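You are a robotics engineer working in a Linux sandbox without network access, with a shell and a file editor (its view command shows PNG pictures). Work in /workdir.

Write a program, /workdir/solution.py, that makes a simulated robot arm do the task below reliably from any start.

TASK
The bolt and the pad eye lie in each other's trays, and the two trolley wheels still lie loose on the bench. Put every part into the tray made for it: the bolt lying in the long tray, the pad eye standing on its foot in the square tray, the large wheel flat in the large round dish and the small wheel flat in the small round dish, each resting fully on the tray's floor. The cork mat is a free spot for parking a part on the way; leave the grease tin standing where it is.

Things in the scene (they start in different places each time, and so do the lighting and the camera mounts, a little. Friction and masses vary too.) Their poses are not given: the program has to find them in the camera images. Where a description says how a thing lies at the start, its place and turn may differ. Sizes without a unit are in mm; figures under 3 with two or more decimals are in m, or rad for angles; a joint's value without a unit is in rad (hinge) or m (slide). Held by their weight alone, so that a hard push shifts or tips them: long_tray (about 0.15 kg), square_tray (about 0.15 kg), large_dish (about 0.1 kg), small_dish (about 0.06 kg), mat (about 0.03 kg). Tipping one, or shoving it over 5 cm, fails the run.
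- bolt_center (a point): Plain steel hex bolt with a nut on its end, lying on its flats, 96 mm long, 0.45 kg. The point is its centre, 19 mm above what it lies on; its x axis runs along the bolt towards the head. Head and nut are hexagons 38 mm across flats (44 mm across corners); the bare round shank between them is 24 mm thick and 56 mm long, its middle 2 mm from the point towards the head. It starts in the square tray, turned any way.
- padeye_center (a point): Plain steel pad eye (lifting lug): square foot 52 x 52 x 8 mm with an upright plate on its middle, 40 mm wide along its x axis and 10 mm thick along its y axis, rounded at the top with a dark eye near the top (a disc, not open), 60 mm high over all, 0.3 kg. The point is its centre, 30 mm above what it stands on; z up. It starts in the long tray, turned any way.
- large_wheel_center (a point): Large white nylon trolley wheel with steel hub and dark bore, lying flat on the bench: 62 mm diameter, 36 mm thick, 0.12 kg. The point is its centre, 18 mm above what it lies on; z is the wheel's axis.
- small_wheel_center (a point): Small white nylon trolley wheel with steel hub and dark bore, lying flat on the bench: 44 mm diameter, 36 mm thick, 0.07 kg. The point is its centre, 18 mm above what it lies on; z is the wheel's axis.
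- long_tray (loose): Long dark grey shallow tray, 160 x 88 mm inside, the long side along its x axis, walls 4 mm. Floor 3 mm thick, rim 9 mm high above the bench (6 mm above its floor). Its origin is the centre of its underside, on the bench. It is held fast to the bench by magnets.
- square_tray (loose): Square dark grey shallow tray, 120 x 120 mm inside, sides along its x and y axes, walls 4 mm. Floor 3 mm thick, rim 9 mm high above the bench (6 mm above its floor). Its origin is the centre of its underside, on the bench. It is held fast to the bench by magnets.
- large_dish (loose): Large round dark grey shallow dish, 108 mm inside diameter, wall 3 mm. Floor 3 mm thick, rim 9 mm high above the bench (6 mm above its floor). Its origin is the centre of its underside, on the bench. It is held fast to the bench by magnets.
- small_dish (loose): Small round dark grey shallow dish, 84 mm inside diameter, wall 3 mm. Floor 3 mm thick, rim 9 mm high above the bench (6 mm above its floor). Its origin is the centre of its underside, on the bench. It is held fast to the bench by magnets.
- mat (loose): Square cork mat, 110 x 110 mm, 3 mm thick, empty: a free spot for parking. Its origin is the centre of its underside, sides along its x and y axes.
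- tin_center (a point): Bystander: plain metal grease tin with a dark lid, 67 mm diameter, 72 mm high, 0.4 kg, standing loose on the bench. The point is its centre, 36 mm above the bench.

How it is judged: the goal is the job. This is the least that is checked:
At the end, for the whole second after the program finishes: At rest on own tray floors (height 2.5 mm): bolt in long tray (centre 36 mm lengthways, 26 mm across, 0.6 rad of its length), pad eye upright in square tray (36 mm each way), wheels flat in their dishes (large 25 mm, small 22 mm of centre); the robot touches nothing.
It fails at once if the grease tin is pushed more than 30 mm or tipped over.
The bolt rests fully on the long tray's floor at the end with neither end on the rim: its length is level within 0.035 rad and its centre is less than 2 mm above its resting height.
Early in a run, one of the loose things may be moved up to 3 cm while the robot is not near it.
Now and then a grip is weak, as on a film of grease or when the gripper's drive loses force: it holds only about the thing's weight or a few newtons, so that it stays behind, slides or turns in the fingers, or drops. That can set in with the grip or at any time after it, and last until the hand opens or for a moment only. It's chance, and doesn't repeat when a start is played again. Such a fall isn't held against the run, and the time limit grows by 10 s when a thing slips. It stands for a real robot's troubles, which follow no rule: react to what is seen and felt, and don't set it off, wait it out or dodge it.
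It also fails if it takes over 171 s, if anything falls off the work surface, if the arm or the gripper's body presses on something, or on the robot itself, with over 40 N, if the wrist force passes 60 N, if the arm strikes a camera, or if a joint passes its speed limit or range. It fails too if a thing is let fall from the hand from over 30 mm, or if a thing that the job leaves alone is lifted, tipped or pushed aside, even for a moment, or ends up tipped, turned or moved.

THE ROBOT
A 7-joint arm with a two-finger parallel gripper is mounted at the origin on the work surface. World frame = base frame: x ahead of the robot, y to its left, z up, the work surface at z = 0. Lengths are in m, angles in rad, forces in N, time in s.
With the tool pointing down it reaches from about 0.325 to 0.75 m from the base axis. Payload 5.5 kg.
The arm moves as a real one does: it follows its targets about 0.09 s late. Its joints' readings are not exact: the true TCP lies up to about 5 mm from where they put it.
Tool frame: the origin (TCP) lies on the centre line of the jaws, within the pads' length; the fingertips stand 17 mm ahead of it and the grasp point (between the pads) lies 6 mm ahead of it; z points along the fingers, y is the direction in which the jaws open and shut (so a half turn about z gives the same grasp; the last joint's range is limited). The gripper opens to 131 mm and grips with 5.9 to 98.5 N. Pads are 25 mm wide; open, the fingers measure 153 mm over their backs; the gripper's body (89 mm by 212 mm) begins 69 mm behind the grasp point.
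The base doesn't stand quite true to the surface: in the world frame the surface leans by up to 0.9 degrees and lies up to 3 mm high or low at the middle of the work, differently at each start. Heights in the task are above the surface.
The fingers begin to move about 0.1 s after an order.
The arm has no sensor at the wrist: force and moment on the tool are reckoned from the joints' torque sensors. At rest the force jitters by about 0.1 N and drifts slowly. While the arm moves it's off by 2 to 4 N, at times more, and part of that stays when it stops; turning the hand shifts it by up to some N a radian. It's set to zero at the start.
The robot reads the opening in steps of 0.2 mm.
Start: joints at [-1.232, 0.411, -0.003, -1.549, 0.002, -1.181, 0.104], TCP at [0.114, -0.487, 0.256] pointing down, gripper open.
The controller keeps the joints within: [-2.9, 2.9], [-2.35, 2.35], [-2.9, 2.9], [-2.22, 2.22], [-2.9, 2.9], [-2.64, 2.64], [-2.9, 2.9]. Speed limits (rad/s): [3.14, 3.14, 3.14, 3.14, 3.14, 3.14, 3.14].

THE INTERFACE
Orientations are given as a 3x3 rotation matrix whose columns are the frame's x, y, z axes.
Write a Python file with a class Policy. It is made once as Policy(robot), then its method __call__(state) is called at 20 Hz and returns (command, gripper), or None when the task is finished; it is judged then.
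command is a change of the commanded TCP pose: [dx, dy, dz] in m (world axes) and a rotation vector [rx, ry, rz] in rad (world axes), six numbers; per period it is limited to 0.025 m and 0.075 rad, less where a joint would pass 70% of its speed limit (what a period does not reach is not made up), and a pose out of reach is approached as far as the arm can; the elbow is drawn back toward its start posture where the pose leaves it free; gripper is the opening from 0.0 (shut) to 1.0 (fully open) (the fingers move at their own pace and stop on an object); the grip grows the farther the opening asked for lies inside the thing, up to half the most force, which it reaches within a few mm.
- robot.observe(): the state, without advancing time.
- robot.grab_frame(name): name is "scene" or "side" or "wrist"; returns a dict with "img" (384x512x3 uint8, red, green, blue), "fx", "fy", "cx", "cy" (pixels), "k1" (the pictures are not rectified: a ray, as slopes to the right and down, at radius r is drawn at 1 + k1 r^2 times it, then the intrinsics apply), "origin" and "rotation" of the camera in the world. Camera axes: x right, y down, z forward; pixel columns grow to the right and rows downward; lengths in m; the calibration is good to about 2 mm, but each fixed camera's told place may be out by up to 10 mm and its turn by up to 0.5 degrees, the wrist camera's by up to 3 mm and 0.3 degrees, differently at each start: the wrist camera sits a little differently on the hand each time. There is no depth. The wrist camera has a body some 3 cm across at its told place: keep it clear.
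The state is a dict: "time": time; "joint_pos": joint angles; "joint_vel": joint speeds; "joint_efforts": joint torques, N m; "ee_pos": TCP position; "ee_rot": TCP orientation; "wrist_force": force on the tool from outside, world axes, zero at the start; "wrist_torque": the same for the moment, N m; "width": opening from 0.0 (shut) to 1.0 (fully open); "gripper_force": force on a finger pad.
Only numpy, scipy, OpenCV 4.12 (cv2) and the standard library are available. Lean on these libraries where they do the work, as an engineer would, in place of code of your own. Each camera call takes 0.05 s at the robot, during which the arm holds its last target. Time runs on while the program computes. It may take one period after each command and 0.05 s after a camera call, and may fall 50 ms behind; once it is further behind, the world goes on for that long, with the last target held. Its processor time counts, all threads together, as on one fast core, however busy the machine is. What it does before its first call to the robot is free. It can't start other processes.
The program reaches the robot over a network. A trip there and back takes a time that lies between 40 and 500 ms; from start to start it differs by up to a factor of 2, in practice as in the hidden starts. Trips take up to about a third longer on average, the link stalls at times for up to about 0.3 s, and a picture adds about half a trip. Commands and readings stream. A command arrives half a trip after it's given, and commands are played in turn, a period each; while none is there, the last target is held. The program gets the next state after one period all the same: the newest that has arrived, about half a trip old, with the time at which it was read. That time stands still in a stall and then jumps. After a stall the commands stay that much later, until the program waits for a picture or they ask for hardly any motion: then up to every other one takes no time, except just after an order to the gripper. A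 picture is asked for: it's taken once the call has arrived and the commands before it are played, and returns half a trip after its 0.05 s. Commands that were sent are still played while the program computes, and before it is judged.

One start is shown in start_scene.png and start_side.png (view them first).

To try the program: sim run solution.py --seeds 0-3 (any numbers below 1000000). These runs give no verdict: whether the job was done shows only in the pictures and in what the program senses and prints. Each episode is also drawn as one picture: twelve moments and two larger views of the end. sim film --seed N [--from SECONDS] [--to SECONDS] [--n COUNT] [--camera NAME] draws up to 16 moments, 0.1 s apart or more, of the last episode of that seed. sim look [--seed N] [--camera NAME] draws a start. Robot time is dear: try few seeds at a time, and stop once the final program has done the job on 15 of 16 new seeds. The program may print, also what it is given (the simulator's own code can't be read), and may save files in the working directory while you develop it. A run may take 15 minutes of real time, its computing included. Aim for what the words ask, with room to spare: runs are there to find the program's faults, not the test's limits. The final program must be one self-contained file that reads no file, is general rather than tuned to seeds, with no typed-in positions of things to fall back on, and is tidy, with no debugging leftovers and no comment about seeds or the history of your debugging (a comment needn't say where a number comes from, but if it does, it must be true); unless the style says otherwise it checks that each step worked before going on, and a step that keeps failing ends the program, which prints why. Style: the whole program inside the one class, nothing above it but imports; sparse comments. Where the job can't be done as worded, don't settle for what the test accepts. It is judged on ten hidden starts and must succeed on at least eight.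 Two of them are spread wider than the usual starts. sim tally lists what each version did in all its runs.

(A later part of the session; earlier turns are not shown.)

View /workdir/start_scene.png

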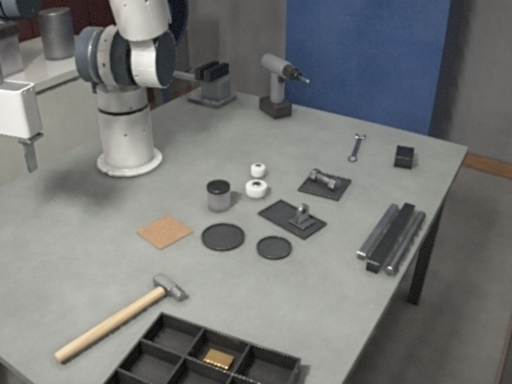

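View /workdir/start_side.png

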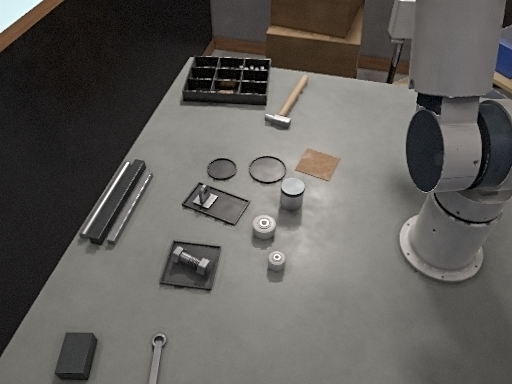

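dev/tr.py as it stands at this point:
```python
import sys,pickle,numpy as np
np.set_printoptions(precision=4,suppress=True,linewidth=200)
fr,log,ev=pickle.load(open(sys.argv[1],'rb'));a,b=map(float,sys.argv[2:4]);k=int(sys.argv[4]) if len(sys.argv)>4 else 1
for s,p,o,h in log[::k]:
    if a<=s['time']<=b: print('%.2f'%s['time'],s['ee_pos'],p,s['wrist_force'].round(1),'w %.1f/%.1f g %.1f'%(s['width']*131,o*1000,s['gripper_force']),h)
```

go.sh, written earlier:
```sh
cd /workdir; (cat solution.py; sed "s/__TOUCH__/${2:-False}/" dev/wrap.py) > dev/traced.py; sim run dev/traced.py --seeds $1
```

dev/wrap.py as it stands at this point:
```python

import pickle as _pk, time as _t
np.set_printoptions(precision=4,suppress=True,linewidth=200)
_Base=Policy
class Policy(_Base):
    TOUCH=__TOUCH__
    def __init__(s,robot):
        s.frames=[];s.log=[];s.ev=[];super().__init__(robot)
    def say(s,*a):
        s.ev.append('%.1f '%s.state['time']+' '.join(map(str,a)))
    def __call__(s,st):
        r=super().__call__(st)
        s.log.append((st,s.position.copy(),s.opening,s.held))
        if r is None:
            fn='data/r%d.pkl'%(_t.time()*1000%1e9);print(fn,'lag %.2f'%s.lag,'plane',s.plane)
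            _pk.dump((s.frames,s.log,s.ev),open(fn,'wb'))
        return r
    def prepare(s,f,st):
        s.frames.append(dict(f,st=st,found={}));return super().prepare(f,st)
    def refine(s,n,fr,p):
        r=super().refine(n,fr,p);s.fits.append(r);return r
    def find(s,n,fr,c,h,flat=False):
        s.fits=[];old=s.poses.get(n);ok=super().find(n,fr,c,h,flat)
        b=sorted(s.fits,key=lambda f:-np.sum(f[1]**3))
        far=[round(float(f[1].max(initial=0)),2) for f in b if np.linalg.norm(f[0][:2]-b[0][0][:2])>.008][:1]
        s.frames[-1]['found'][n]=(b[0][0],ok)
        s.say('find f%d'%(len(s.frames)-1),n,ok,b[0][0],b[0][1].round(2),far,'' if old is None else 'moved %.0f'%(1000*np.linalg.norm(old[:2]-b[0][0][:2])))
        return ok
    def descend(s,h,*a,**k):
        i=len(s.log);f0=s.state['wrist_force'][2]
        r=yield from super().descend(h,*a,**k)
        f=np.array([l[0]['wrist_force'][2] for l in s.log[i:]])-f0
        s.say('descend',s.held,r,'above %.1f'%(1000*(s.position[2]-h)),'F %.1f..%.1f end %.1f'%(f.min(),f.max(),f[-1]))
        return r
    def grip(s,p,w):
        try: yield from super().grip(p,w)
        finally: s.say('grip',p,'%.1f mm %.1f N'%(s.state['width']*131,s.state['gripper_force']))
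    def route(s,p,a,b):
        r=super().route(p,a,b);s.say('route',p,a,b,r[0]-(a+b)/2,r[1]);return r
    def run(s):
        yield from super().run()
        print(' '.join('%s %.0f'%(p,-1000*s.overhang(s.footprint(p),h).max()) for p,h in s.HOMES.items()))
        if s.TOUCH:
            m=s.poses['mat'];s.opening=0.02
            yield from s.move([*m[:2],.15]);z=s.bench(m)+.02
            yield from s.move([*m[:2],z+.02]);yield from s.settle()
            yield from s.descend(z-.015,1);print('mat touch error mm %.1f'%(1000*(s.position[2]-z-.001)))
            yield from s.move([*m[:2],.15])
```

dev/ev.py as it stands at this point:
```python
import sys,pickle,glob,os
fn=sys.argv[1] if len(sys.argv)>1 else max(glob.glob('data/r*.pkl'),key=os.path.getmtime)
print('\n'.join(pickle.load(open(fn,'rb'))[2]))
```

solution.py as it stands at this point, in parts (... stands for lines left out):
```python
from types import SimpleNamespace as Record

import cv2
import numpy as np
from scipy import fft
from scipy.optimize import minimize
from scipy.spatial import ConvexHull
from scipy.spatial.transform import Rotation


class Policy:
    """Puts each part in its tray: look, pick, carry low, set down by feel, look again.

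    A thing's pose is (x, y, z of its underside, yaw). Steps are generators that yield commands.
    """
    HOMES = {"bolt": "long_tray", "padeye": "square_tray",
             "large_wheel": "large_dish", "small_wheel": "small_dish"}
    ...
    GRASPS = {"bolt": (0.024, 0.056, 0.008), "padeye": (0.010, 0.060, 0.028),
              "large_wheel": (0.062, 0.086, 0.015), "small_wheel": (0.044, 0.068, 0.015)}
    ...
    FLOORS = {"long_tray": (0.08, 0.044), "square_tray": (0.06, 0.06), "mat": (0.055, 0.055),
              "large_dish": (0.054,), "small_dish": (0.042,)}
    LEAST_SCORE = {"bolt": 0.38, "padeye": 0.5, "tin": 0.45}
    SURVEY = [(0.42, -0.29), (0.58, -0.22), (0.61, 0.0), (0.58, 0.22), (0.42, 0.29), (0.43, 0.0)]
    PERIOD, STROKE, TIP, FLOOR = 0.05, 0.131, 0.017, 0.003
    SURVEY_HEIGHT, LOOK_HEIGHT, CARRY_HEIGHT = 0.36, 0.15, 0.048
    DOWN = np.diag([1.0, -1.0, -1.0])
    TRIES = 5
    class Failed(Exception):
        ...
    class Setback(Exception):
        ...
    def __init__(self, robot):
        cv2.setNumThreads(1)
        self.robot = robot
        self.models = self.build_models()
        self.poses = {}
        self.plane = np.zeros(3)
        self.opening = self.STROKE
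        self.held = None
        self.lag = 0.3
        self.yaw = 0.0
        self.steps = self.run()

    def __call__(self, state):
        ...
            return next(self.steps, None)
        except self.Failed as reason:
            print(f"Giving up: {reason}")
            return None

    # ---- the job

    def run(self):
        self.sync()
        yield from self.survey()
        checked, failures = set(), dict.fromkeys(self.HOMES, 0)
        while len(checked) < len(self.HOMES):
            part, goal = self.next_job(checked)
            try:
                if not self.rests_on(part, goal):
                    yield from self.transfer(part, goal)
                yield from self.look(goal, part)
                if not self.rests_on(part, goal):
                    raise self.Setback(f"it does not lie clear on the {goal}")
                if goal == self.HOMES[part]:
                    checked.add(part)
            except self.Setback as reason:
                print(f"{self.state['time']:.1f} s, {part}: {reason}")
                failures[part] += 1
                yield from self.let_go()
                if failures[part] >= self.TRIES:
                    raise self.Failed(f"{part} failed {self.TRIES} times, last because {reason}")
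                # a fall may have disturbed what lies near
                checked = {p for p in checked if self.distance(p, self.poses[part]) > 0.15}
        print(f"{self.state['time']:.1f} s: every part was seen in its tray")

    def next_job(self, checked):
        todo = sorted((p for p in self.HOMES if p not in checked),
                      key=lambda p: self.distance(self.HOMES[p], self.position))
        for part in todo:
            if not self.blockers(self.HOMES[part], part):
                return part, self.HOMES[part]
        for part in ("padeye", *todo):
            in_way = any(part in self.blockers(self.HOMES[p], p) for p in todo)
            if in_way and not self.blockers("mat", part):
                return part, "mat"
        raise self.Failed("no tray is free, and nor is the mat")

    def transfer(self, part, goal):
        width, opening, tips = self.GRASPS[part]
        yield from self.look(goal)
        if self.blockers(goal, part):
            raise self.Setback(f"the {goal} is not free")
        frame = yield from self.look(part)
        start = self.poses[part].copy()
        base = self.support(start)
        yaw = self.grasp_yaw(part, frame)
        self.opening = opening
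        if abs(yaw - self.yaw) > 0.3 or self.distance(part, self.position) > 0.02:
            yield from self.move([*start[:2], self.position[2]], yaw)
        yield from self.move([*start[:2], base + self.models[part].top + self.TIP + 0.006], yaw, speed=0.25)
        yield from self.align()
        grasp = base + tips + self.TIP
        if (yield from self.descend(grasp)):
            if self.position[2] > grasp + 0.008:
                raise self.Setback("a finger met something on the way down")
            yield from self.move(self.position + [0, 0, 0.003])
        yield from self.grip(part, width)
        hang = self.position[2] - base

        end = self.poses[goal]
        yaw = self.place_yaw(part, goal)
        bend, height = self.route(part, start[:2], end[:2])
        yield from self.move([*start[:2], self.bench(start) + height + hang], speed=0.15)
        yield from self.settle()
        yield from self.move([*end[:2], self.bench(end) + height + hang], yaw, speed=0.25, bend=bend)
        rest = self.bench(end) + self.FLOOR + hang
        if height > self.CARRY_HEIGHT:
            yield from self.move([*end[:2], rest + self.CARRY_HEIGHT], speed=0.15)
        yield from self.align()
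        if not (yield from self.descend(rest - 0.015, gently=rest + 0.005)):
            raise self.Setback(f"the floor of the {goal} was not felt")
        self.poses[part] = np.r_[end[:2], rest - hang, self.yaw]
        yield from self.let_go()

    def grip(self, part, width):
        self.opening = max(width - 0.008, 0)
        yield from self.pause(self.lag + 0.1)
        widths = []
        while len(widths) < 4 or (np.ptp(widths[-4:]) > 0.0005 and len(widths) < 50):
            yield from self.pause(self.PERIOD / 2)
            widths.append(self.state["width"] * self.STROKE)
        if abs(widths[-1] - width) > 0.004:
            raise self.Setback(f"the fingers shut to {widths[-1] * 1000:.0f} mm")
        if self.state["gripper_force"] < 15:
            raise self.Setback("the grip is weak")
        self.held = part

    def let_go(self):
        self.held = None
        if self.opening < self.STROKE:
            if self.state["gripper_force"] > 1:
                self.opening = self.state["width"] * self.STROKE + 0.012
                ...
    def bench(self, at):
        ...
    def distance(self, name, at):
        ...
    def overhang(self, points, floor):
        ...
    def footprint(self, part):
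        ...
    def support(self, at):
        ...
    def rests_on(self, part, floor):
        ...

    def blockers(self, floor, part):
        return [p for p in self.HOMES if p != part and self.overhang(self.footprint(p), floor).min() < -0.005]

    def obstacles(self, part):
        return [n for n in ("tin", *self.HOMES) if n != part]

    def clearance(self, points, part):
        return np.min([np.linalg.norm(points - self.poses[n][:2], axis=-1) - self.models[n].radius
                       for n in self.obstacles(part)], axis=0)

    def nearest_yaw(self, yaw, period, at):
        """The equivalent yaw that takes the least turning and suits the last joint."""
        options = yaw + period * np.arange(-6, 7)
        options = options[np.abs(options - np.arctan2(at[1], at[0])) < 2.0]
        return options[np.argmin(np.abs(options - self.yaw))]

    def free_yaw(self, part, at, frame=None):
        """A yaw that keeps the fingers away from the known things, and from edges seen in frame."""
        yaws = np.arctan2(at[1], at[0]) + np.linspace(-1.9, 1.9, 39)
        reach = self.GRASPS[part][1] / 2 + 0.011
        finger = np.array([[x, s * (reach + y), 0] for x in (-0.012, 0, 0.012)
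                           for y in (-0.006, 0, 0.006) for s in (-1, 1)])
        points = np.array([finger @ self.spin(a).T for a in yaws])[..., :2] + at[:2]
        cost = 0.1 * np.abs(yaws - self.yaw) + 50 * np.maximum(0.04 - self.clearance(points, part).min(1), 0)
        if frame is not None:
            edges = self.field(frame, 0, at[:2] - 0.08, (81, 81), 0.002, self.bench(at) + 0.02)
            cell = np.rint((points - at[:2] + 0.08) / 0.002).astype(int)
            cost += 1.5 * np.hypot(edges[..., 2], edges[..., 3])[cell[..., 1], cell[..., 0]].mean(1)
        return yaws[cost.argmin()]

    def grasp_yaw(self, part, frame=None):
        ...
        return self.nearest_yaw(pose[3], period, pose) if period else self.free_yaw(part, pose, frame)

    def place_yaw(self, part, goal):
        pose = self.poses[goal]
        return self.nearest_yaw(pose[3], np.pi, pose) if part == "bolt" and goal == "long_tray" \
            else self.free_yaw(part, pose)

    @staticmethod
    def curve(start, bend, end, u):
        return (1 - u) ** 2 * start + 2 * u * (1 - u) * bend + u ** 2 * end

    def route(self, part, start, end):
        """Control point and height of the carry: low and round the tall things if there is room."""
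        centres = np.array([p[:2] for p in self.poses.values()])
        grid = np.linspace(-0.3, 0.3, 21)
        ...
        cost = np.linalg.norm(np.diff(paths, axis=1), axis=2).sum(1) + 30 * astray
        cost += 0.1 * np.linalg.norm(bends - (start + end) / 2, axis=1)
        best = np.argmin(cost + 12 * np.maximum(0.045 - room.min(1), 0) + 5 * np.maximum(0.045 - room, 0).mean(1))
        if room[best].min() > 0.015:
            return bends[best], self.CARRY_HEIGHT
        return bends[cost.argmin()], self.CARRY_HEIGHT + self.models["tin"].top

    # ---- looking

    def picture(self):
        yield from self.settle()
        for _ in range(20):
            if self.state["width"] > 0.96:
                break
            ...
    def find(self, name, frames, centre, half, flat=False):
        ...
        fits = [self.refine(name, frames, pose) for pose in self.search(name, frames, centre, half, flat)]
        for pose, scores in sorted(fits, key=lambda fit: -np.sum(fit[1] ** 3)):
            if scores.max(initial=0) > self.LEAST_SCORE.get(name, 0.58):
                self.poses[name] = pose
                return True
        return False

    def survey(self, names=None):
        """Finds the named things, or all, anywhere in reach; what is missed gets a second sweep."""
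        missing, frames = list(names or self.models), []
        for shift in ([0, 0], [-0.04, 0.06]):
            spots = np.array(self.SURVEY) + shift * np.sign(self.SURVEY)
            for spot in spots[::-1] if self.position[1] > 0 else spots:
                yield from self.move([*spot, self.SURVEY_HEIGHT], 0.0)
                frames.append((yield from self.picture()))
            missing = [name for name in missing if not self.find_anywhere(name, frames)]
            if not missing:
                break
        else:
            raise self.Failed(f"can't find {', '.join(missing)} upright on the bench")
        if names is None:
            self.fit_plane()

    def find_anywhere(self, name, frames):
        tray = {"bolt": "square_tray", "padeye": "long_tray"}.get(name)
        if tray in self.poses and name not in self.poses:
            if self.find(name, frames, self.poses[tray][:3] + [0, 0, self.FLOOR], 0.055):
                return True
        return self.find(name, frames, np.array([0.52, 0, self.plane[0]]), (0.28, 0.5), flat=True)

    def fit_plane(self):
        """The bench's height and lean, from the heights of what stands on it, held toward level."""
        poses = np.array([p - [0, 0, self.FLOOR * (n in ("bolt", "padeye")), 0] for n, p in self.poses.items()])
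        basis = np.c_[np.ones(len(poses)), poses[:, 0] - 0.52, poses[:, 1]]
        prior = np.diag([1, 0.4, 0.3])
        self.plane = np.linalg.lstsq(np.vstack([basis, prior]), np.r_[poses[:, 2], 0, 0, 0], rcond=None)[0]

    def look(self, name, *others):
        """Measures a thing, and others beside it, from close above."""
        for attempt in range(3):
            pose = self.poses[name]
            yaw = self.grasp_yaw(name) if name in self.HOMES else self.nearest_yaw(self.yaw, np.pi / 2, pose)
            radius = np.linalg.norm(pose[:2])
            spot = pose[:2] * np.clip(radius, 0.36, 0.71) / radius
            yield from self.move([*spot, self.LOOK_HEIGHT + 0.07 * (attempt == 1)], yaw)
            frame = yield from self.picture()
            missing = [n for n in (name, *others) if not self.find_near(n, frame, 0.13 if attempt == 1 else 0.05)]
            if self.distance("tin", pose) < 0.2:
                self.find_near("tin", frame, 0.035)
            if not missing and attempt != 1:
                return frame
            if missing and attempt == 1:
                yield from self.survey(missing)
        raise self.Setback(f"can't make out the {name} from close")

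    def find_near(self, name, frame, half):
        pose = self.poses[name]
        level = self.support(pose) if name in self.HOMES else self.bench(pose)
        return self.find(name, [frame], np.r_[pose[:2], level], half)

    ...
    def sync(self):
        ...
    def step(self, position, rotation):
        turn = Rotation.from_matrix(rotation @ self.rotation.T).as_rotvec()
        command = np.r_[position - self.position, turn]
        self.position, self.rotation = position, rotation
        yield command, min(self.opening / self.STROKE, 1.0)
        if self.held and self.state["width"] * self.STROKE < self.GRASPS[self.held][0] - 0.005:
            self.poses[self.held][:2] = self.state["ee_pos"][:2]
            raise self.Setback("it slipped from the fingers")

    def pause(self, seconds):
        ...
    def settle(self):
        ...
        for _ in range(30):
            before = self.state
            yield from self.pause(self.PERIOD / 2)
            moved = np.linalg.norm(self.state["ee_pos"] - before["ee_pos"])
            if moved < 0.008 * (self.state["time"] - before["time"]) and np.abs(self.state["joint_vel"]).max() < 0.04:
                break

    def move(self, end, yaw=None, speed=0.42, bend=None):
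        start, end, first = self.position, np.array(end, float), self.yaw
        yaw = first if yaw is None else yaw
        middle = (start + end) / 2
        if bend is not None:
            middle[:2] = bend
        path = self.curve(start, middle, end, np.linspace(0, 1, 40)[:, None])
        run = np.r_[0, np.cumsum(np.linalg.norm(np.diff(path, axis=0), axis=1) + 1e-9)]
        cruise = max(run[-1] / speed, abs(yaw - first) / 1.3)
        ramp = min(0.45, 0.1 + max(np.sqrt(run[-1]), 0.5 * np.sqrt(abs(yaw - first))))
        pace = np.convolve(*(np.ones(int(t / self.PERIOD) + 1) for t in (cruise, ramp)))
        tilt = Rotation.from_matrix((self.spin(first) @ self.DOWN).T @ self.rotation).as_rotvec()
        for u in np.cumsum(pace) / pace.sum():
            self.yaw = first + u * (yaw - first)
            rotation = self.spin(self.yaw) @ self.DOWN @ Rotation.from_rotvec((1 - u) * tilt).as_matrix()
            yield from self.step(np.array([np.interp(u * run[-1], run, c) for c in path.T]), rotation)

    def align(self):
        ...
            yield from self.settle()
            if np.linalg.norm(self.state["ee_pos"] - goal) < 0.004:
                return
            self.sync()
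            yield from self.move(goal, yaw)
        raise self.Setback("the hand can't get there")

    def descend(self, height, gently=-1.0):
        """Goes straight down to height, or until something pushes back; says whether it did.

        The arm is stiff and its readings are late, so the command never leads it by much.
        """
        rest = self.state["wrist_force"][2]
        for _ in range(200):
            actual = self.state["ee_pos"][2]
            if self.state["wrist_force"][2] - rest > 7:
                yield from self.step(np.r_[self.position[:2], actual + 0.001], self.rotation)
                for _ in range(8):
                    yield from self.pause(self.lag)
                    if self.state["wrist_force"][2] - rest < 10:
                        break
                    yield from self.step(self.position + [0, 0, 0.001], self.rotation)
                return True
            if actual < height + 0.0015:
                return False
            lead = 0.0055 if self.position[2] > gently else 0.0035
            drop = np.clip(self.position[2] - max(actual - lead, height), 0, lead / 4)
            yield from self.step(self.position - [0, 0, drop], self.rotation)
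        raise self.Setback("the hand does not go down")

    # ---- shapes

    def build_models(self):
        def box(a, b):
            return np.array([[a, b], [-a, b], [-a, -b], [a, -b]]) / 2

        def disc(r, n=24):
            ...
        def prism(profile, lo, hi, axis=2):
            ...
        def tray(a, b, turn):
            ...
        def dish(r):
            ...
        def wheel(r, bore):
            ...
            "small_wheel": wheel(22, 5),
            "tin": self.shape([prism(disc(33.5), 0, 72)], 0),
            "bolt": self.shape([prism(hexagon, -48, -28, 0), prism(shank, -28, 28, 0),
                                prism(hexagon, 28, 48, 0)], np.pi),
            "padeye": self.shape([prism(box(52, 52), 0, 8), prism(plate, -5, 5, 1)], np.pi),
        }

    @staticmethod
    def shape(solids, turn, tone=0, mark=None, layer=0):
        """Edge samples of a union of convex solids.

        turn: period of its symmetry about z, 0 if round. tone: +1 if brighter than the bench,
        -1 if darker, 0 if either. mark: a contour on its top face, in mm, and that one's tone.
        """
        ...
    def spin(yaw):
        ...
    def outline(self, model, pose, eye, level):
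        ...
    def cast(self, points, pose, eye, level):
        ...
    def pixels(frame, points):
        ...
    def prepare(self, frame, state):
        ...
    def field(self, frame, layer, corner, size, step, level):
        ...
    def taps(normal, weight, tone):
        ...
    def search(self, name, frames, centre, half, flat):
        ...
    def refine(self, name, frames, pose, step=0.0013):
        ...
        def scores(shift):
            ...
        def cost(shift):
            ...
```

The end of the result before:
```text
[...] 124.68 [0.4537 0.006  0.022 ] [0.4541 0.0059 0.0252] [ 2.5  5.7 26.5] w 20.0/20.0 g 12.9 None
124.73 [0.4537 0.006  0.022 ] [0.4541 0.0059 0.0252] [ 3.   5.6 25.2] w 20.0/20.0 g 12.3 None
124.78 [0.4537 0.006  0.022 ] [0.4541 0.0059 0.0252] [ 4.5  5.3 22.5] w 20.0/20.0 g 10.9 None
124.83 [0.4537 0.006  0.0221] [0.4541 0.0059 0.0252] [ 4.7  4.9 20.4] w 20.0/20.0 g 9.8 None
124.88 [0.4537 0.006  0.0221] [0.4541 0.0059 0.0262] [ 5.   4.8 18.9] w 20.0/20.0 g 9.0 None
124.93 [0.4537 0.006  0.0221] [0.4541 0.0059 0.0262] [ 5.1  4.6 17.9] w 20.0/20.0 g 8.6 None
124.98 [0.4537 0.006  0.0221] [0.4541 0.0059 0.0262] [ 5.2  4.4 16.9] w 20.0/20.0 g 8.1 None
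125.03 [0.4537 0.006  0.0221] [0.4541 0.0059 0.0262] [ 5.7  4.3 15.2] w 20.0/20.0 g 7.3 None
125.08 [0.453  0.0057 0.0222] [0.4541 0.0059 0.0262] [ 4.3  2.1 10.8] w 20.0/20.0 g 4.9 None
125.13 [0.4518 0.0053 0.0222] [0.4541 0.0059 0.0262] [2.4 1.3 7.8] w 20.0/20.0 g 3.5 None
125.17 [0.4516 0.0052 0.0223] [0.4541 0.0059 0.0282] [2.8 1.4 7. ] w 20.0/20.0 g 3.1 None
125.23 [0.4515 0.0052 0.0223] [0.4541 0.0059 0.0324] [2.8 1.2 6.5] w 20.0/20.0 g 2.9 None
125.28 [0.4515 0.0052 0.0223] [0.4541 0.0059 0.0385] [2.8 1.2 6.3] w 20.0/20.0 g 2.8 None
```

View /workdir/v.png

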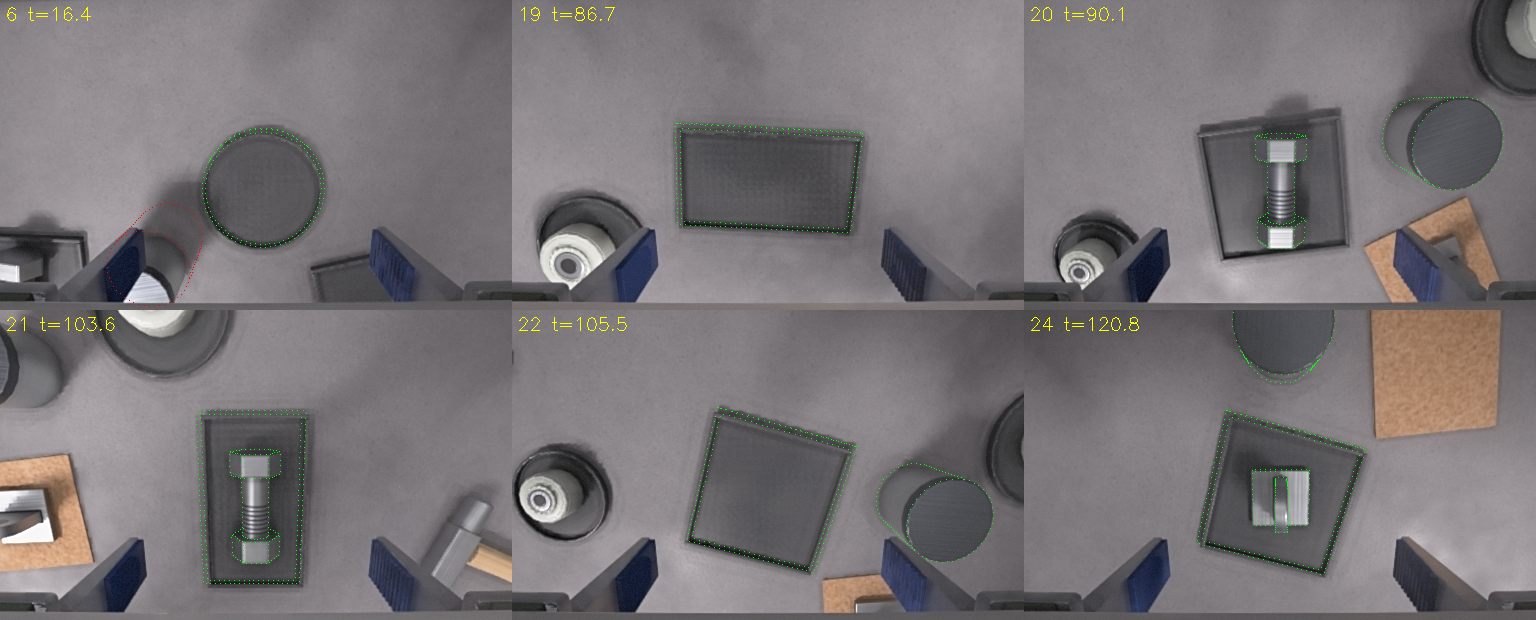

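```bash
cd /workdir; f=data/r213807443.pkl; python3 dev/tr.py $f 123.2 124.2; echo; python3 dev/tr.py $f 99.3 100.4;echo;  python3 dev/tr.py $f 81.0 82; python3 dev/tr.py $f 28.6 30.2
```

```text
123.22 [0.4541 0.0058 0.0347] [0.4541 0.0059 0.0312] [-0.   0.4  2. ] w 20.0/20.0 g 0.0 None
123.28 [0.4542 0.0061 0.0338] [0.4541 0.0059 0.0304] [-0.2  0.5  1.7] w 20.0/20.0 g 0.0 None
123.33 [0.4542 0.0065 0.0328] [0.4541 0.0059 0.0295] [-0.2  0.6  1.7] w 20.0/20.0 g 0.0 None
123.38 [0.4542 0.0068 0.0318] [0.4541 0.0059 0.0286] [-0.1  0.8  1.4] w 20.0/20.0 g 0.0 None
123.43 [0.4541 0.0071 0.0309] [0.4541 0.0059 0.0277] [-0.3  0.8  1.3] w 20.0/20.0 g 0.0 None
123.48 [0.4542 0.0074 0.0301] [0.4541 0.0059 0.0269] [0.1 0.8 1.3] w 20.0/20.0 g 0.0 None
123.53 [0.4543 0.0075 0.0293] [0.4541 0.0059 0.026 ] [0.4 0.9 1. ] w 20.0/20.0 g 0.0 None
123.58 [0.4542 0.0071 0.0285] [0.4541 0.0059 0.0251] [0.  0.9 1.1] w 20.0/20.0 g 0.0 None
123.63 [0.4542 0.0067 0.0278] [0.4541 0.0059 0.0243] [0.2 0.5 1. ] w 20.0/20.0 g 0.0 None
123.68 [0.4542 0.0064 0.027 ] [0.4541 0.0059 0.0235] [0.6 0.2 1.1] w 20.0/20.0 g 0.0 None
123.73 [0.4543 0.0063 0.0261] [0.4541 0.0059 0.0226] [0.4 0.1 1. ] w 20.0/20.0 g 0.0 None
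123.78 [0.4543 0.0063 0.0254] [0.4541 0.0059 0.0219] [0.8 0.1 1.2] w 20.0/20.0 g 0.0 None
123.83 [0.4539 0.0062 0.0243] [0.4541 0.0059 0.021 ] [0.4 0.4 0.8] w 20.0/20.0 g 0.0 None
123.88 [0.4537 0.0061 0.0235] [0.4541 0.0059 0.0202] [0.5 0.6 0.5] w 20.0/20.0 g 0.0 None
123.93 [0.4538 0.006  0.0227] [0.4541 0.0059 0.0193] [0.5 0.7 0.8] w 20.0/20.0 g 0.0 None
123.98 [0.4538 0.006  0.0222] [0.4541 0.0059 0.0232] [-2.1  2.7 14.5] w 20.0/20.0 g 6.8 None
124.03 [0.4538 0.006  0.022 ] [0.4541 0.0059 0.0232] [-3.6  4.2 27.6] w 20.0/20.0 g 13.3 None
124.08 [0.4539 0.0059 0.0219] [0.4541 0.0059 0.0232] [-5.9  6.8 41.4] w 20.0/20.0 g 20.3 None
124.12 [0.4539 0.0059 0.0218] [0.4541 0.0059 0.0232] [-6.7  7.1 47.9] w 20.0/20.0 g 23.6 None
124.18 [0.4539 0.0059 0.0218] [0.4541 0.0059 0.0232] [-5.6  7.5 42.9] w 20.0/20.0 g 21.0 None

99.33 [ 0.516  -0.2126  0.0429] [ 0.516  -0.2126  0.0374] [ 1.2  7.7 -4. ] w 23.2/16.0 g 49.2 bolt
99.38 [ 0.516  -0.2126  0.0418] [ 0.516  -0.2126  0.0363] [ 1.2  7.5 -4.1] w 23.2/16.0 g 49.2 bolt
99.44 [ 0.5161 -0.2126  0.0404] [ 0.516  -0.2126  0.0349] [ 1.2  7.4 -3.9] w 23.2/16.0 g 49.2 bolt
99.49 [ 0.5161 -0.2126  0.0392] [ 0.516  -0.2126  0.0337] [ 1.4  7.2 -4.4] w 23.2/16.0 g 49.2 bolt
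99.54 [ 0.516  -0.2126  0.0379] [ 0.516  -0.2126  0.0324] [ 1.3  7.  -4.8] w 23.2/16.0 g 49.2 bolt
99.59 [ 0.516  -0.2126  0.0367] [ 0.516  -0.2126  0.0312] [ 1.3  7.1 -4.7] w 23.2/16.0 g 49.2 bolt
99.64 [ 0.5161 -0.2126  0.0355] [ 0.516  -0.2126  0.03  ] [ 1.2  6.9 -4.5] w 23.2/16.0 g 49.2 bolt
99.69 [ 0.5161 -0.2126  0.0343] [ 0.516  -0.2126  0.03  ] [ 1.4  6.9 -5.2] w 23.2/16.0 g 49.2 bolt
99.74 [ 0.5161 -0.2126  0.033 ] [ 0.516  -0.2126  0.0295] [ 1.3  6.8 -5.1] w 23.2/16.0 g 49.2 bolt
99.79 [ 0.516  -0.2126  0.0317] [ 0.516  -0.2126  0.0286] [ 1.5  7.1 -4.6] w 23.2/16.0 g 49.2 bolt
99.84 [ 0.5159 -0.2125  0.0306] [ 0.516  -0.2126  0.0277] [ 1.7  7.1 -5. ] w 23.2/16.0 g 49.2 bolt
99.89 [ 0.5157 -0.2124  0.0298] [ 0.516  -0.2126  0.0269] [ 1.7  7.  -5.4] w 23.2/16.0 g 49.2 bolt
99.94 [ 0.5158 -0.2125  0.0295] [ 0.516  -0.2126  0.026 ] [ 1.5  7.2 -4.6] w 23.2/16.0 g 49.2 bolt
99.99 [ 0.5161 -0.2127  0.0291] [ 0.516  -0.2126  0.0256] [ 2.   6.9 -4.5] w 23.2/16.0 g 49.2 bolt
100.04 [ 0.5162 -0.2127  0.0284] [ 0.516  -0.2126  0.0249] [ 1.8  7.2 -4.3] w 23.2/16.0 g 49.2 bolt
100.08 [ 0.5162 -0.2127  0.028 ] [ 0.516  -0.2126  0.029 ] [-0.7  9.   3.4] w 23.2/16.0 g 49.2 bolt
100.14 [ 0.5164 -0.2129  0.0279] [ 0.516  -0.2126  0.029 ] [-1.5 12.  20.7] w 23.2/16.0 g 49.2 bolt
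100.18 [ 0.5164 -0.2129  0.0279] [ 0.516  -0.2126  0.029 ] [-2.1 12.6 25.6] w 23.2/16.0 g 49.2 bolt
100.24 [ 0.5164 -0.2129  0.0279] [ 0.516  -0.2126  0.029 ] [-2.5 13.2 28.5] w 23.2/16.0 g 49.2 bolt
100.29 [ 0.5164 -0.2129  0.0279] [ 0.516  -0.2126  0.029 ] [-2.2 12.7 27.6] w 23.2/16.0 g 49.2 bolt
100.33 [ 0.5164 -0.2129  0.0279] [ 0.516  -0.2126  0.029 ] [-0.9 12.  25.4] w 23.2/16.0 g 49.2 bolt
100.38 [ 0.5164 -0.2129  0.0279] [ 0.516  -0.2126  0.03  ] [ 0.2 11.4 23.9] w 23.2/16.0 g 49.2 bolt

81.03 [0.4545 0.0044 0.062 ] [0.4544 0.0062 0.0565] [ 0.   1.5 -3.8] w 9.8/2.0 g 49.2 padeye
81.08 [0.4546 0.0042 0.061 ] [0.4544 0.0062 0.0555] [ 0.3  1.3 -3.6] w 9.8/2.0 g 49.2 padeye
81.12 [0.4546 0.0041 0.0598] [0.4544 0.0062 0.0543] [ 0.7  1.  -3.8] w 9.8/2.0 g 49.2 padeye
81.17 [0.4544 0.004  0.0588] [0.4544 0.0062 0.0533] [ 0.3  0.7 -3.6] w 9.8/2.0 g 49.2 padeye
81.22 [0.4544 0.004  0.0578] [0.4544 0.0062 0.0523] [ 0.1  0.4 -3.2] w 9.8/2.0 g 49.2 padeye
81.28 [0.4545 0.0044 0.0568] [0.4544 0.0062 0.0513] [ 0.4  0.3 -3.2] w 9.8/2.0 g 49.2 padeye
81.33 [0.4546 0.0048 0.0557] [0.4544 0.0062 0.0513] [ 0.6  0.6 -3.2] w 9.8/2.0 g 49.2 padeye
81.38 [0.4547 0.0049 0.0546] [0.4544 0.0062 0.0511] [ 0.7  0.3 -3.3] w 9.8/2.0 g 49.2 padeye
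81.42 [0.4546 0.005  0.0535] [0.4544 0.0062 0.0502] [ 0.7  0.5 -3.2] w 9.8/2.0 g 49.2 padeye
81.47 [0.4545 0.005  0.0525] [0.4544 0.0062 0.0493] [ 0.6  0.8 -3.5] w 9.8/2.0 g 49.2 padeye
81.53 [0.4543 0.005  0.0518] [0.4544 0.0062 0.0485] [ 0.3  0.8 -3.5] w 9.8/2.0 g 49.2 padeye
81.58 [0.4543 0.005  0.0517] [0.4544 0.0062 0.0482] [ 0.2  0.8 -3. ] w 9.8/2.0 g 49.2 padeye
81.62 [0.4547 0.0051 0.0514] [0.4544 0.0062 0.0479] [ 0.6  1.  -3.1] w 9.8/2.0 g 49.2 padeye
81.67 [0.4549 0.0051 0.0507] [0.4544 0.0062 0.0472] [ 0.5  1.2 -3.1] w 9.8/2.0 g 49.2 padeye
81.72 [0.4548 0.0051 0.0498] [0.4544 0.0062 0.0463] [ 0.5  1.4 -3.1] w 9.8/2.0 g 49.2 padeye
81.78 [0.4545 0.0051 0.049 ] [0.4544 0.0062 0.0455] [ 0.4  1.6 -3.4] w 9.8/2.0 g 49.2 padeye
81.83 [0.4544 0.0051 0.0486] [0.4544 0.0062 0.0451] [ 0.3  1.7 -3.1] w 9.8/2.0 g 49.2 padeye
81.88 [0.4546 0.0051 0.0482] [0.4544 0.0062 0.0447] [ 0.3  1.6 -3. ] w 9.8/2.0 g 49.2 padeye
81.92 [0.4548 0.0051 0.0476] [0.4544 0.0062 0.0441] [ 0.4  1.6 -3.1] w 9.8/2.0 g 49.2 padeye
81.97 [0.4547 0.0051 0.0468] [0.4544 0.0062 0.0433] [ 0.6  1.4 -3.5] w 9.8/2.0 g 49.2 padeye
28.62 [ 0.6645 -0.0972  0.0312] [ 0.663  -0.0968  0.0323] [-0.9  9.6 21.3] w 61.4/54.0 g 49.2 large_wheel
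28.67 [ 0.6646 -0.0973  0.0312] [ 0.663  -0.0968  0.0323] [-0.9  9.6 21.7] w 61.4/54.0 g 49.2 large_wheel
28.72 [ 0.6646 -0.0973  0.0312] [ 0.663  -0.0968  0.0323] [-1.   9.1 21.6] w 61.4/54.0 g 49.2 large_wheel
28.77 [ 0.6646 -0.0973  0.0312] [ 0.663  -0.0968  0.0323] [ 0.4  8.1 20.7] w 61.4/54.0 g 49.2 large_wheel
28.82 [ 0.6646 -0.0973  0.0312] [ 0.663  -0.0968  0.0333] [ 1.   8.4 20.5] w 61.4/54.0 g 49.2 large_wheel
28.87 [ 0.6646 -0.0973  0.0312] [ 0.663  -0.0968  0.0333] [ 1.   8.1 20.7] w 61.4/54.0 g 49.2 large_wheel
28.92 [ 0.6646 -0.0973  0.0312] [ 0.663  -0.0968  0.0333] [ 0.9  8.8 20.9] w 61.4/54.0 g 49.2 large_wheel
28.97 [ 0.6646 -0.0973  0.0312] [ 0.663  -0.0968  0.0333] [ 1.2  8.4 20.6] w 61.4/54.0 g 49.2 large_wheel
29.02 [ 0.6646 -0.0973  0.0312] [ 0.663  -0.0968  0.0333] [ 2.2  8.3 20. ] w 61.4/54.0 g 49.2 large_wheel
29.07 [ 0.6646 -0.0973  0.0312] [ 0.663  -0.0968  0.0333] [ 2.5  8.3 19.9] w 61.4/54.0 g 49.2 large_wheel
29.12 [ 0.6646 -0.0973  0.0312] [ 0.663  -0.0968  0.0343] [ 2.5  8.3 20. ] w 61.4/54.0 g 49.2 large_wheel
29.17 [ 0.6646 -0.0973  0.0312] [ 0.663  -0.0968  0.0343] [ 2.4  8.4 20.1] w 61.4/54.0 g 49.2 large_wheel
29.21 [ 0.6646 -0.0973  0.0312] [ 0.663  -0.0968  0.0343] [ 2.4  8.4 20.2] w 61.4/54.0 g 49.2 large_wheel
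29.27 [ 0.6646 -0.0973  0.0312] [ 0.663  -0.0968  0.0343] [ 2.6  8.2 20. ] w 61.4/54.0 g 49.2 large_wheel
29.31 [ 0.6645 -0.0973  0.0312] [ 0.663  -0.0968  0.0343] [ 3.8  7.3 16.2] w 61.4/54.0 g 49.2 large_wheel
29.36 [ 0.6645 -0.0973  0.0313] [ 0.663  -0.0968  0.0343] [ 4.3  6.9 12.9] w 61.4/54.0 g 49.2 large_wheel
29.42 [ 0.6645 -0.0973  0.0313] [ 0.663  -0.0968  0.0353] [ 4.3  6.8 12.5] w 61.4/54.0 g 49.2 large_wheel
29.47 [ 0.6645 -0.0973  0.0313] [ 0.663  -0.0968  0.0353] [ 4.1  6.9 12.8] w 61.4/54.0 g 49.2 large_wheel
29.52 [ 0.6645 -0.0973  0.0313] [ 0.663  -0.0968  0.0353] [ 3.9  7.  13.1] w 61.4/54.0 g 49.2 large_wheel
29.57 [ 0.6645 -0.0973  0.0313] [ 0.663  -0.0968  0.0353] [ 4.6  6.7 12.4] w 61.4/54.0 g 49.2 large_wheel
29.62 [ 0.6644 -0.0973  0.0313] [ 0.663  -0.0968  0.0353] [5.4 5.9 8. ] w 61.4/54.0 g 49.2 large_wheel
29.67 [ 0.664  -0.0972  0.0313] [ 0.663  -0.0968  0.0353] [4.7 6.1 6.2] w 61.4/54.0 g 49.2 large_wheel
29.72 [ 0.664  -0.0972  0.0313] [ 0.663  -0.0968  0.0353] [4.6 5.8 6. ] w 61.4/73.4 g 49.2 None
29.77 [ 0.664  -0.0972  0.0313] [ 0.663  -0.0968  0.0353] [4.5 5.8 6.1] w 61.4/73.4 g 49.2 None
29.82 [ 0.664  -0.0972  0.0313] [ 0.663  -0.0968  0.0353] [4.5 5.7 6.3] w 61.4/73.4 g 49.2 None
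29.87 [ 0.664  -0.0972  0.0313] [ 0.663  -0.0968  0.0353] [4.5 5.7 6.5] w 61.4/73.4 g 49.2 None
29.92 [ 0.664  -0.0972  0.0313] [ 0.663  -0.0968  0.0353] [4.4 6.  6.7] w 61.6/73.4 g 9.3 None
29.97 [ 0.6627 -0.0967  0.0305] [ 0.663  -0.0968  0.0353] [ 2.4  6.6 -0.2] w 67.6/73.4 g 0.0 None
30.02 [ 0.6615 -0.0961  0.0297] [ 0.663  -0.0968  0.0353] [ 2.1  6.8 -1. ] w 71.4/73.4 g 0.0 None
30.07 [ 0.6615 -0.0961  0.0304] [ 0.663  -0.0968  0.0353] [ 2.   6.6 -0.3] w 72.7/73.4 g 0.0 None
30.12 [ 0.6621 -0.0962  0.0316] [ 0.663  -0.0968  0.0369] [2.1 6.5 0.2] w 73.1/73.4 g 0.0 None
30.17 [ 0.6624 -0.0963  0.0327] [ 0.663  -0.0968  0.0401] [ 2.1  6.7 -0.1] w 73.3/73.4 g 0.0 None
```

```bash
cd /workdir; cat > dev/ed.py <<'E'
s=open('/workdir/solution.py').read()
def rep(a,b):
    global s
    assert s.count(a)==1,(s.count(a),a)
    s=s.replace(a,b)
def between(a,b,new):
    global s
    i=s.index(a);j=s.index(b,i)
    s=s[:i]+new+s[j:]
def save(): open('/workdir/solution.py','w').write(s)
E
python3 - <<'E'
exec(open('dev/ed.py').read())
rep("from scipy import fft\nfrom scipy.optimize import minimize\n","from scipy import fft\nfrom scipy.ndimage import gaussian_filter1d\nfrom scipy.optimize import minimize\nfrom scipy.sparse.csgraph import dijkstra\n")
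rep("import ConvexHull","import ConvexHull, KDTree")
rep("        self.plane = np.zeros(3)\n","        self.seen_close = {}\n        self.plane = np.zeros(3)\n")
between("    def run(self):","    def next_job",'''    def run(self):
        self.sync()
        yield from self.survey(self.models)
        self.fit_bench()
        checked, failures, astray = set(), dict.fromkeys(self.HOMES, 0), None
        while len(checked) < len(self.HOMES):
            try:
                if astray:
                    yield from self.look(astray)
                    checked = {p for p in checked if self.distance(p, self.poses[astray]) > 0.12}
                    astray = None
                part, goal = self.next_job(checked)
                if not self.rests_on(part, goal):
                    yield from self.transfer(part, goal)
                yield from self.look(part, goal)
                if not self.rests_on(part, goal):
                    raise self.Setback(f"it does not lie clear on the {goal}")
                if goal == self.HOMES[part]:
                    checked.add(part)
            except self.Setback as reason:
                print(f"{self.state['time']:.1f} s, {part}: {reason}")
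                failures[part] += 1
                yield from self.let_go()
                if failures[part] >= self.TRIES:
                    raise self.Failed(f"{part} failed {self.TRIES} times, last because {reason}")
                astray = part
        print(f"{self.state['time']:.1f} s: every part was seen in its tray")

''')
between("    def transfer","    def grip",'''    def transfer(self, part, goal):
        if self.state["time"] - self.seen_close.get(goal, -np.inf) > 15:
            yield from self.look(goal)
        path, _ = self.route(part, goal)
        for name in self.obstacles(part):
            if name not in self.seen_close and self.room(path, part, [name]).min() < 0.04:
                yield from self.look(name)
        frame = yield from self.look(part)
        if self.blockers(goal, part):
            raise self.Setback(f"the {goal} is not free")
        path, height = self.route(part, goal)
        hang = yield from self.pick(part, frame)

        start, end = path[0], path[-1]
        yield from self.move([*start, self.bench(start) + height + hang], speed=0.15)
        yield from self.settle()
        if self.state["gripper_force"] < self.FIRM:
            yield from self.set_down(part, hang)
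            raise self.Setback("the grip went weak")
        yield from self.move(np.c_[path, [self.bench(p) + height + hang for p in path]],
                             self.place_yaw(part, goal), speed=0.22)
        yield from self.set_down(part, hang)
        yield from self.let_go()

    def pick(self, part, frame):
        """Grips the part; returns how far its underside hangs below the TCP."""
        width, self.opening, tips = self.GRASPS[part]
        pose = self.poses[part]
        base, yaw = self.support(pose), self.grasp_yaw(part, frame)
        if abs(yaw - self.yaw) > 0.3 or self.distance(part, self.position) > 0.015:
            yield from self.move([*pose[:2], self.position[2]], yaw)
        yield from self.move([*pose[:2], base + self.models[part].top + self.TIP + 0.005], yaw, speed=0.25)
        yield from self.align()
        grasp = base + tips + self.TIP
        if (yield from self.descend(grasp)) and self.position[2] > grasp + 0.01:
            raise self.Setback("a finger met something on the way down")
        yield from self.grip(part, width)
        return self.position[2] - base

    def set_down(self, part, hang):
        rest = self.support(self.position) + hang
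        # the part may have slid down as far as the fingertips
        slide = self.models[part].top - self.GRASPS[part][2]
        yield from self.move([*self.position[:2], min(self.position[2], rest + slide + 0.005)], speed=0.15)
        yield from self.align()
        self.poses[part] = np.r_[self.position[:2], rest - hang, self.yaw]
        if not (yield from self.descend(rest - 0.015)):
            raise self.Setback("no floor was felt under it")

''')
rep('''self.state["gripper_force"] < 15:''','''self.state["gripper_force"] < self.FIRM:''')
rep("    TRIES = 5\n","    FIRM, TRIES = 25, 6\n")
between("    def clearance","    def nearest_yaw",'''    def clearance(self, points, names):
        return np.min([np.linalg.norm(points - self.poses[n][:2], axis=-1) - self.models[n].radius
                       for n in names], axis=0)

    def room(self, points, part, names):
        """The gap to the named things when the part, with the fingers on it, is at each point."""
        return self.clearance(points, names) - max(self.models[part].radius, self.GRASPS[part][0] / 2 + 0.014)

''')
rep('''        cost = 0.1 * np.abs(yaws - self.yaw) + 50 * np.maximum(0.04 - self.clearance(points, part).min(1), 0)
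''','''        gap = self.clearance(points, self.obstacles(part)).min(1)
        cost = 0.1 * np.abs(yaws - self.yaw) + 50 * np.maximum(0.04 - gap, 0)
''')
between("    @staticmethod\n    def curve","    # ---- looking",'''    def route(self, part, goal):
        """Path and height of the carry: low and round the tall things, over them only if need be."""
        ends, others = np.array([self.poses[part][:2], self.poses[goal][:2]]), self.obstacles(part)
        far, side = self.extent
        nodes = np.mgrid[0.28:far:0.01, -side:side:0.01].reshape(2, -1).T
        radius = np.linalg.norm(nodes, axis=1)
        nodes = np.vstack([ends, nodes[(radius > 0.345) & (radius < 0.735)]])
        tree = KDTree(nodes)
        graph = tree.sparse_distance_matrix(tree, 0.024, output_type="coo_matrix")
        room = self.room(nodes, part, others)
        toll = 1 + 3 * np.maximum(1 - room / 0.05, 0) ** 2 + 30 * (room < 0.018)
        graph.data *= toll[graph.row] + toll[graph.col]
        before = dijkstra(graph, indices=1, return_predecessors=True)[1]
        chain = [0]
        while before[chain[-1]] >= 0:
            chain.append(before[chain[-1]])
        path = np.vstack([ends[:1], gaussian_filter1d(nodes[chain + [1]], 1.5, axis=0, mode="nearest"), ends[1:]])
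        least = min(0.012, self.room(ends, part, others).min() - 0.003)
        if self.room(path, part, others).min() > least:
            return path, self.CARRY_HEIGHT
        return path, self.CARRY_HEIGHT + self.models["tin"].top

''')
rep('''    def survey(self, names=None):
        """Finds the named things, or all, anywhere in reach; what is missed gets a second sweep."""
        missing, frames = list(names or self.models), []''','''    def survey(self, missing):
        """Finds the named things anywhere in reach; what is missed gets a second sweep."""
        frames = []''')
rep('''            if not missing:
                break
        else:
            raise self.Failed(f"can't find {', '.join(missing)} upright on the bench")
        if names is None:
            self.fit_plane()
''','''            if not missing:
                return
        raise self.Failed(f"can't find {', '.join(missing)} upright on the bench")
''')
rep('''    def fit_plane(self):
        """The bench's height and lean, from the heights of what stands on it, held toward level."""''','''    def fit_bench(self):
        """Height, lean and extent of the work area, from the things that stand on it."""''')
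rep("rcond=None)[0]\n","rcond=None)[0]\n        self.extent = np.abs(poses[:, :2]).max(0) + 0.02\n")
rep('''            if self.distance("tin", pose) < 0.2:
                self.find_near("tin", frame, 0.035)
''','''            for other in self.obstacles(name):
                u, v = self.pixels(frame, self.poses[other][:3] + [0, 0, self.models[other].top])
                if 30 < u < 480 and 30 < v < 230:
                    self.find_near(other, frame, 0.036)
''')
rep('''        return self.find(name, [frame], np.r_[pose[:2], level], half)
''','''        found = self.find(name, [frame], np.r_[pose[:2], level], half)
        if found:
            self.seen_close[name] = self.state["time"]
        return found
''')
rep('''        if self.held and self.state["width"] * self.STROKE < self.GRASPS[self.held][0] - 0.005:
''','''        if (self.held and self.state["gripper_force"] < 1
                and self.state["width"] * self.STROKE < self.GRASPS[self.held][0] - 0.005):
''')
between("    def move(self","        run = np.r_",'''    def move(self, points, yaw=None, speed=0.42):
        """Goes to a point, or along a list of them, while turning the hand to yaw."""
        path, first = np.vstack([self.position, points]), self.yaw
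        yaw = first if yaw is None else yaw
''')
between("    def descend","    # ---- shapes",'''    def descend(self, height):
        """Goes straight down to height, or until something pushes back; says whether it did.

        The readings are late and the arm is stiff, the more so near its base, so the command
        leads the measured height only by as much as makes a moderate force.
        """
        rest = self.state["wrist_force"][2]
        lead = np.clip(0.0125 * np.sum(self.position[:2] ** 2), 0.0018, 0.005)
        for _ in range(300):
            actual = self.state["ee_pos"][2]
            if self.state["wrist_force"][2] - rest > 6:
                yield from self.step(np.r_[self.position[:2], actual + 0.003], self.rotation)
                yield from self.pause(self.lag + 0.1)
                return True
            if actual < height + 0.0015:
                return False
            drop = np.clip(self.position[2] - max(actual - lead, height), 0, lead / 4)
            yield from self.step(self.position - [0, 0, drop], self.rotation)
        raise self.Setback("the hand does not go down")

''')
save()
w=open('dev/wrap.py').read()
i=w.index("    def route");j=w.index("    def run")
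w=w[:i]+'''    def route(s,p,g):
        r=super().route(p,g);s.say('route',p,g,'len %.2f direct %.2f room %.0f'%(np.linalg.norm(np.diff(r[0],axis=0),axis=1).sum(),np.linalg.norm(r[0][0]-r[0][-1]),1000*s.room(r[0],p,s.obstacles(p)).min()),r[1]);return r
'''+w[j:]
w=w.replace("z-.015,1)","z-.015)").replace("-z-.001","-z-.003").replace("'above %.1f'","'r %.2f'%np.hypot(*s.position[:2]),'above %.1f'")
open('dev/wrap.py','w').write(w)
E
cat > dev/sum.py <<'E'
import sys,pickle,glob,os,re
for fn in sorted(glob.glob('data/r*.pkl'),key=os.path.getmtime)[-int(sys.argv[1]):]:
    ev=pickle.load(open(fn,'rb'))[2];print('==',fn);low={};seen=set();F=[];G=[];R=[]
    for e in ev:
        w=e.split()
        if w[1]=='find':
            sc=max(map(float,re.findall(r'\[([^\]]*)\]',e)[1].split() or [0]));m=re.search(r'moved (\d+)',e)
            if w[4]=='False' or (m and int(m[1])>10): print('  ',e)
            else: low[w[3]]=min(low.get(w[3],9),sc)
        elif w[1]=='descend':
            if w[3]=='True': F.append('%s r%s a%s F%s'%(w[2][:7],w[5],w[7],w[9].split('..')[1]))
            elif w[2]!='None': print('  ',e)
        elif w[1]=='grip': G.append(w[3]+'/'+w[5])
        elif w[1]=='route': R.append(w[9]+('' if w[10]=='0.048' else 'HIGH'))
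    print('  low',low);print('  ',F);print('  ',G,R)
E
time bash dev/go.sh 2-5 True; python3 dev/sum.py 4
```

```text
seed 2: ran (108.73 s, 2.93 s of it while the program computed)
  peaks (forces smoothed over 0.04 s; joint_speed as a share of its limit): {'wrist_N': 34.98, 'joint_speed': 0.5}
  printed:
    102.4 s: every part was seen in its tray
    bolt 17 padeye 23 large_wheel 19 small_wheel 16
    mat touch error mm 4.0
    data/r213987631.pkl lag 0.23 plane [-0.0029  0.0068  0.0048]
seed 3: ran (128.22 s, 3.08 s of it while the program computed)
  peaks (forces smoothed over 0.04 s; joint_speed as a share of its limit): {'wrist_N': 41.22, 'joint_speed': 0.38}
  printed:
    27.5 s, small_wheel: the grip went weak
    121.8 s: every part was seen in its tray
    bolt 18 padeye 24 large_wheel 22 small_wheel 20
    mat touch error mm 1.7
    data/r214008436.pkl lag 0.25 plane [-0.0029  0.0026  0.0014]
seed 4: ran (100.79 s, 2.83 s of it while the program computed)
  peaks (forces smoothed over 0.04 s; joint_speed as a share of its limit): {'wrist_N': 38.09, 'joint_speed': 0.59}
  printed:
    43.7 s, large_wheel: it slipped from the fingers
    Giving up: the fingers do not come free
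    data/r213999710.pkl lag 0.28 plane [-0.0024 -0.0001 -0.0019]
seed 5: ran (119.13 s, 2.89 s of it while the program computed)
  peaks (forces smoothed over 0.04 s; joint_speed as a share of its limit): {'wrist_N': 36.98, 'joint_speed': 0.39}
  printed:
    111.9 s: every part was seen in its tray
    bolt 21 padeye 33 large_wheel 18 small_wheel 17
    mat touch error mm 4.5
    data/r213993470.pkl lag 0.27 plane [-0.0038  0.0044  0.0096]
seed 2 drawn, picture: /workdir/pics/film_13_2.png
seed 3 drawn, picture: /workdir/pics/film_13_3.png
seed 4 drawn, picture: /workdir/pics/film_13_4.png
seed 5 drawn, picture: /workdir/pics/film_13_5.png
4 run
== data/r213987631.pkl
  low {'mat': 0.81, 'long_tray': 0.75, 'square_tray': 0.78, 'large_dish': 0.73, 'small_dish': 0.75, 'large_wheel': 0.83, 'small_wheel': 0.86, 'tin': 0.68, 'bolt': 0.49, 'padeye': 0.66}
   ['large_w r0.58 a17.5 F37.1', 'small_w r0.60 a14.6 F27.3', 'padeye r0.48 a18.5 F31.1', 'bolt r0.68 a16.1 F29.9', 'padeye r0.70 a19.2 F29.8', 'None r0.48 a22.0 F29.9']
   ['61.4/49.2', '43.2/49.2', '9.8/49.2', '23.2/49.2', '9.8/49.2'] ['89', '89', '39', '39', '128', '128', '108', '106', '96', '96']
== data/r213993470.pkl
  low {'mat': 0.79, 'long_tray': 0.87, 'square_tray': 0.77, 'large_dish': 0.76, 'small_dish': 0.8, 'large_wheel': 0.87, 'small_wheel': 0.68, 'tin': 0.71, 'bolt': 0.49, 'padeye': 0.54}
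   ['small_w r0.72 a15.5 F32.4', 'large_w r0.73 a16.4 F25.8', 'padeye r0.50 a16.1 F34.1', 'bolt r0.63 a18.7 F39.9', 'padeye r0.69 a17.3 F28.5', 'None r0.50 a22.5 F37.5']
   ['43.2/49.1', '61.4/49.2', '9.8/49.1', '23.2/49.2', '9.8/49.2'] ['42', '44', '43', '46', '45', '45', '45', '45', '46', '46']
== data/r213999710.pkl
  low {'mat': 0.83, 'long_tray': 0.72, 'square_tray': 0.79, 'large_dish': 0.76, 'small_dish': 0.78, 'large_wheel': 0.94, 'small_wheel': 0.88, 'tin': 0.64, 'bolt': 0.47, 'padeye': 0.7}
   ['small_w r0.64 a16.6 F32.3', 'large_w r0.62 a18.5 F22.7', 'padeye r0.50 a17.8 F39.7', 'bolt r0.59 a17.8 F41.4']
   ['43.2/49.2', '61.4/49.2', '61.4/49.2', '9.8/49.2', '23.2/49.8'] ['64', '64', '54', '54', '54', '54', '75', '77', '41', '41']
== data/r214008436.pkl
   50.5 find f13 large_wheel True [ 0.4605 -0.1984 -0.0028  0.    ] [0.91] [0.22] moved 18
  low {'mat': 0.81, 'long_tray': 0.8, 'square_tray': 0.81, 'large_dish': 0.75, 'small_dish': 0.83, 'large_wheel': 0.94, 'small_wheel': 0.91, 'tin': 0.68, 'bolt': 0.51, 'padeye': 0.71}
   ['small_w r0.48 a6.4 F42.7', 'small_w r0.63 a18.7 F33.1', 'large_w r0.64 a20.7 F28.0', 'padeye r0.49 a14.6 F27.1', 'bolt r0.67 a26.5 F17.0', 'padeye r0.59 a20.9 F36.7', 'None r0.49 a19.7 F38.0']
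   ['43.2/49.2', '43.2/49.2', '61.4/49.2', '9.8/49.0', '23.2/49.2', '9.8/49.2'] ['44', '44', '44', '44', '37', '37', '22', '22', '74', '75', '62', '62']

real	1m35.141s
user	0m0.025s
sys	0m0.010s
```

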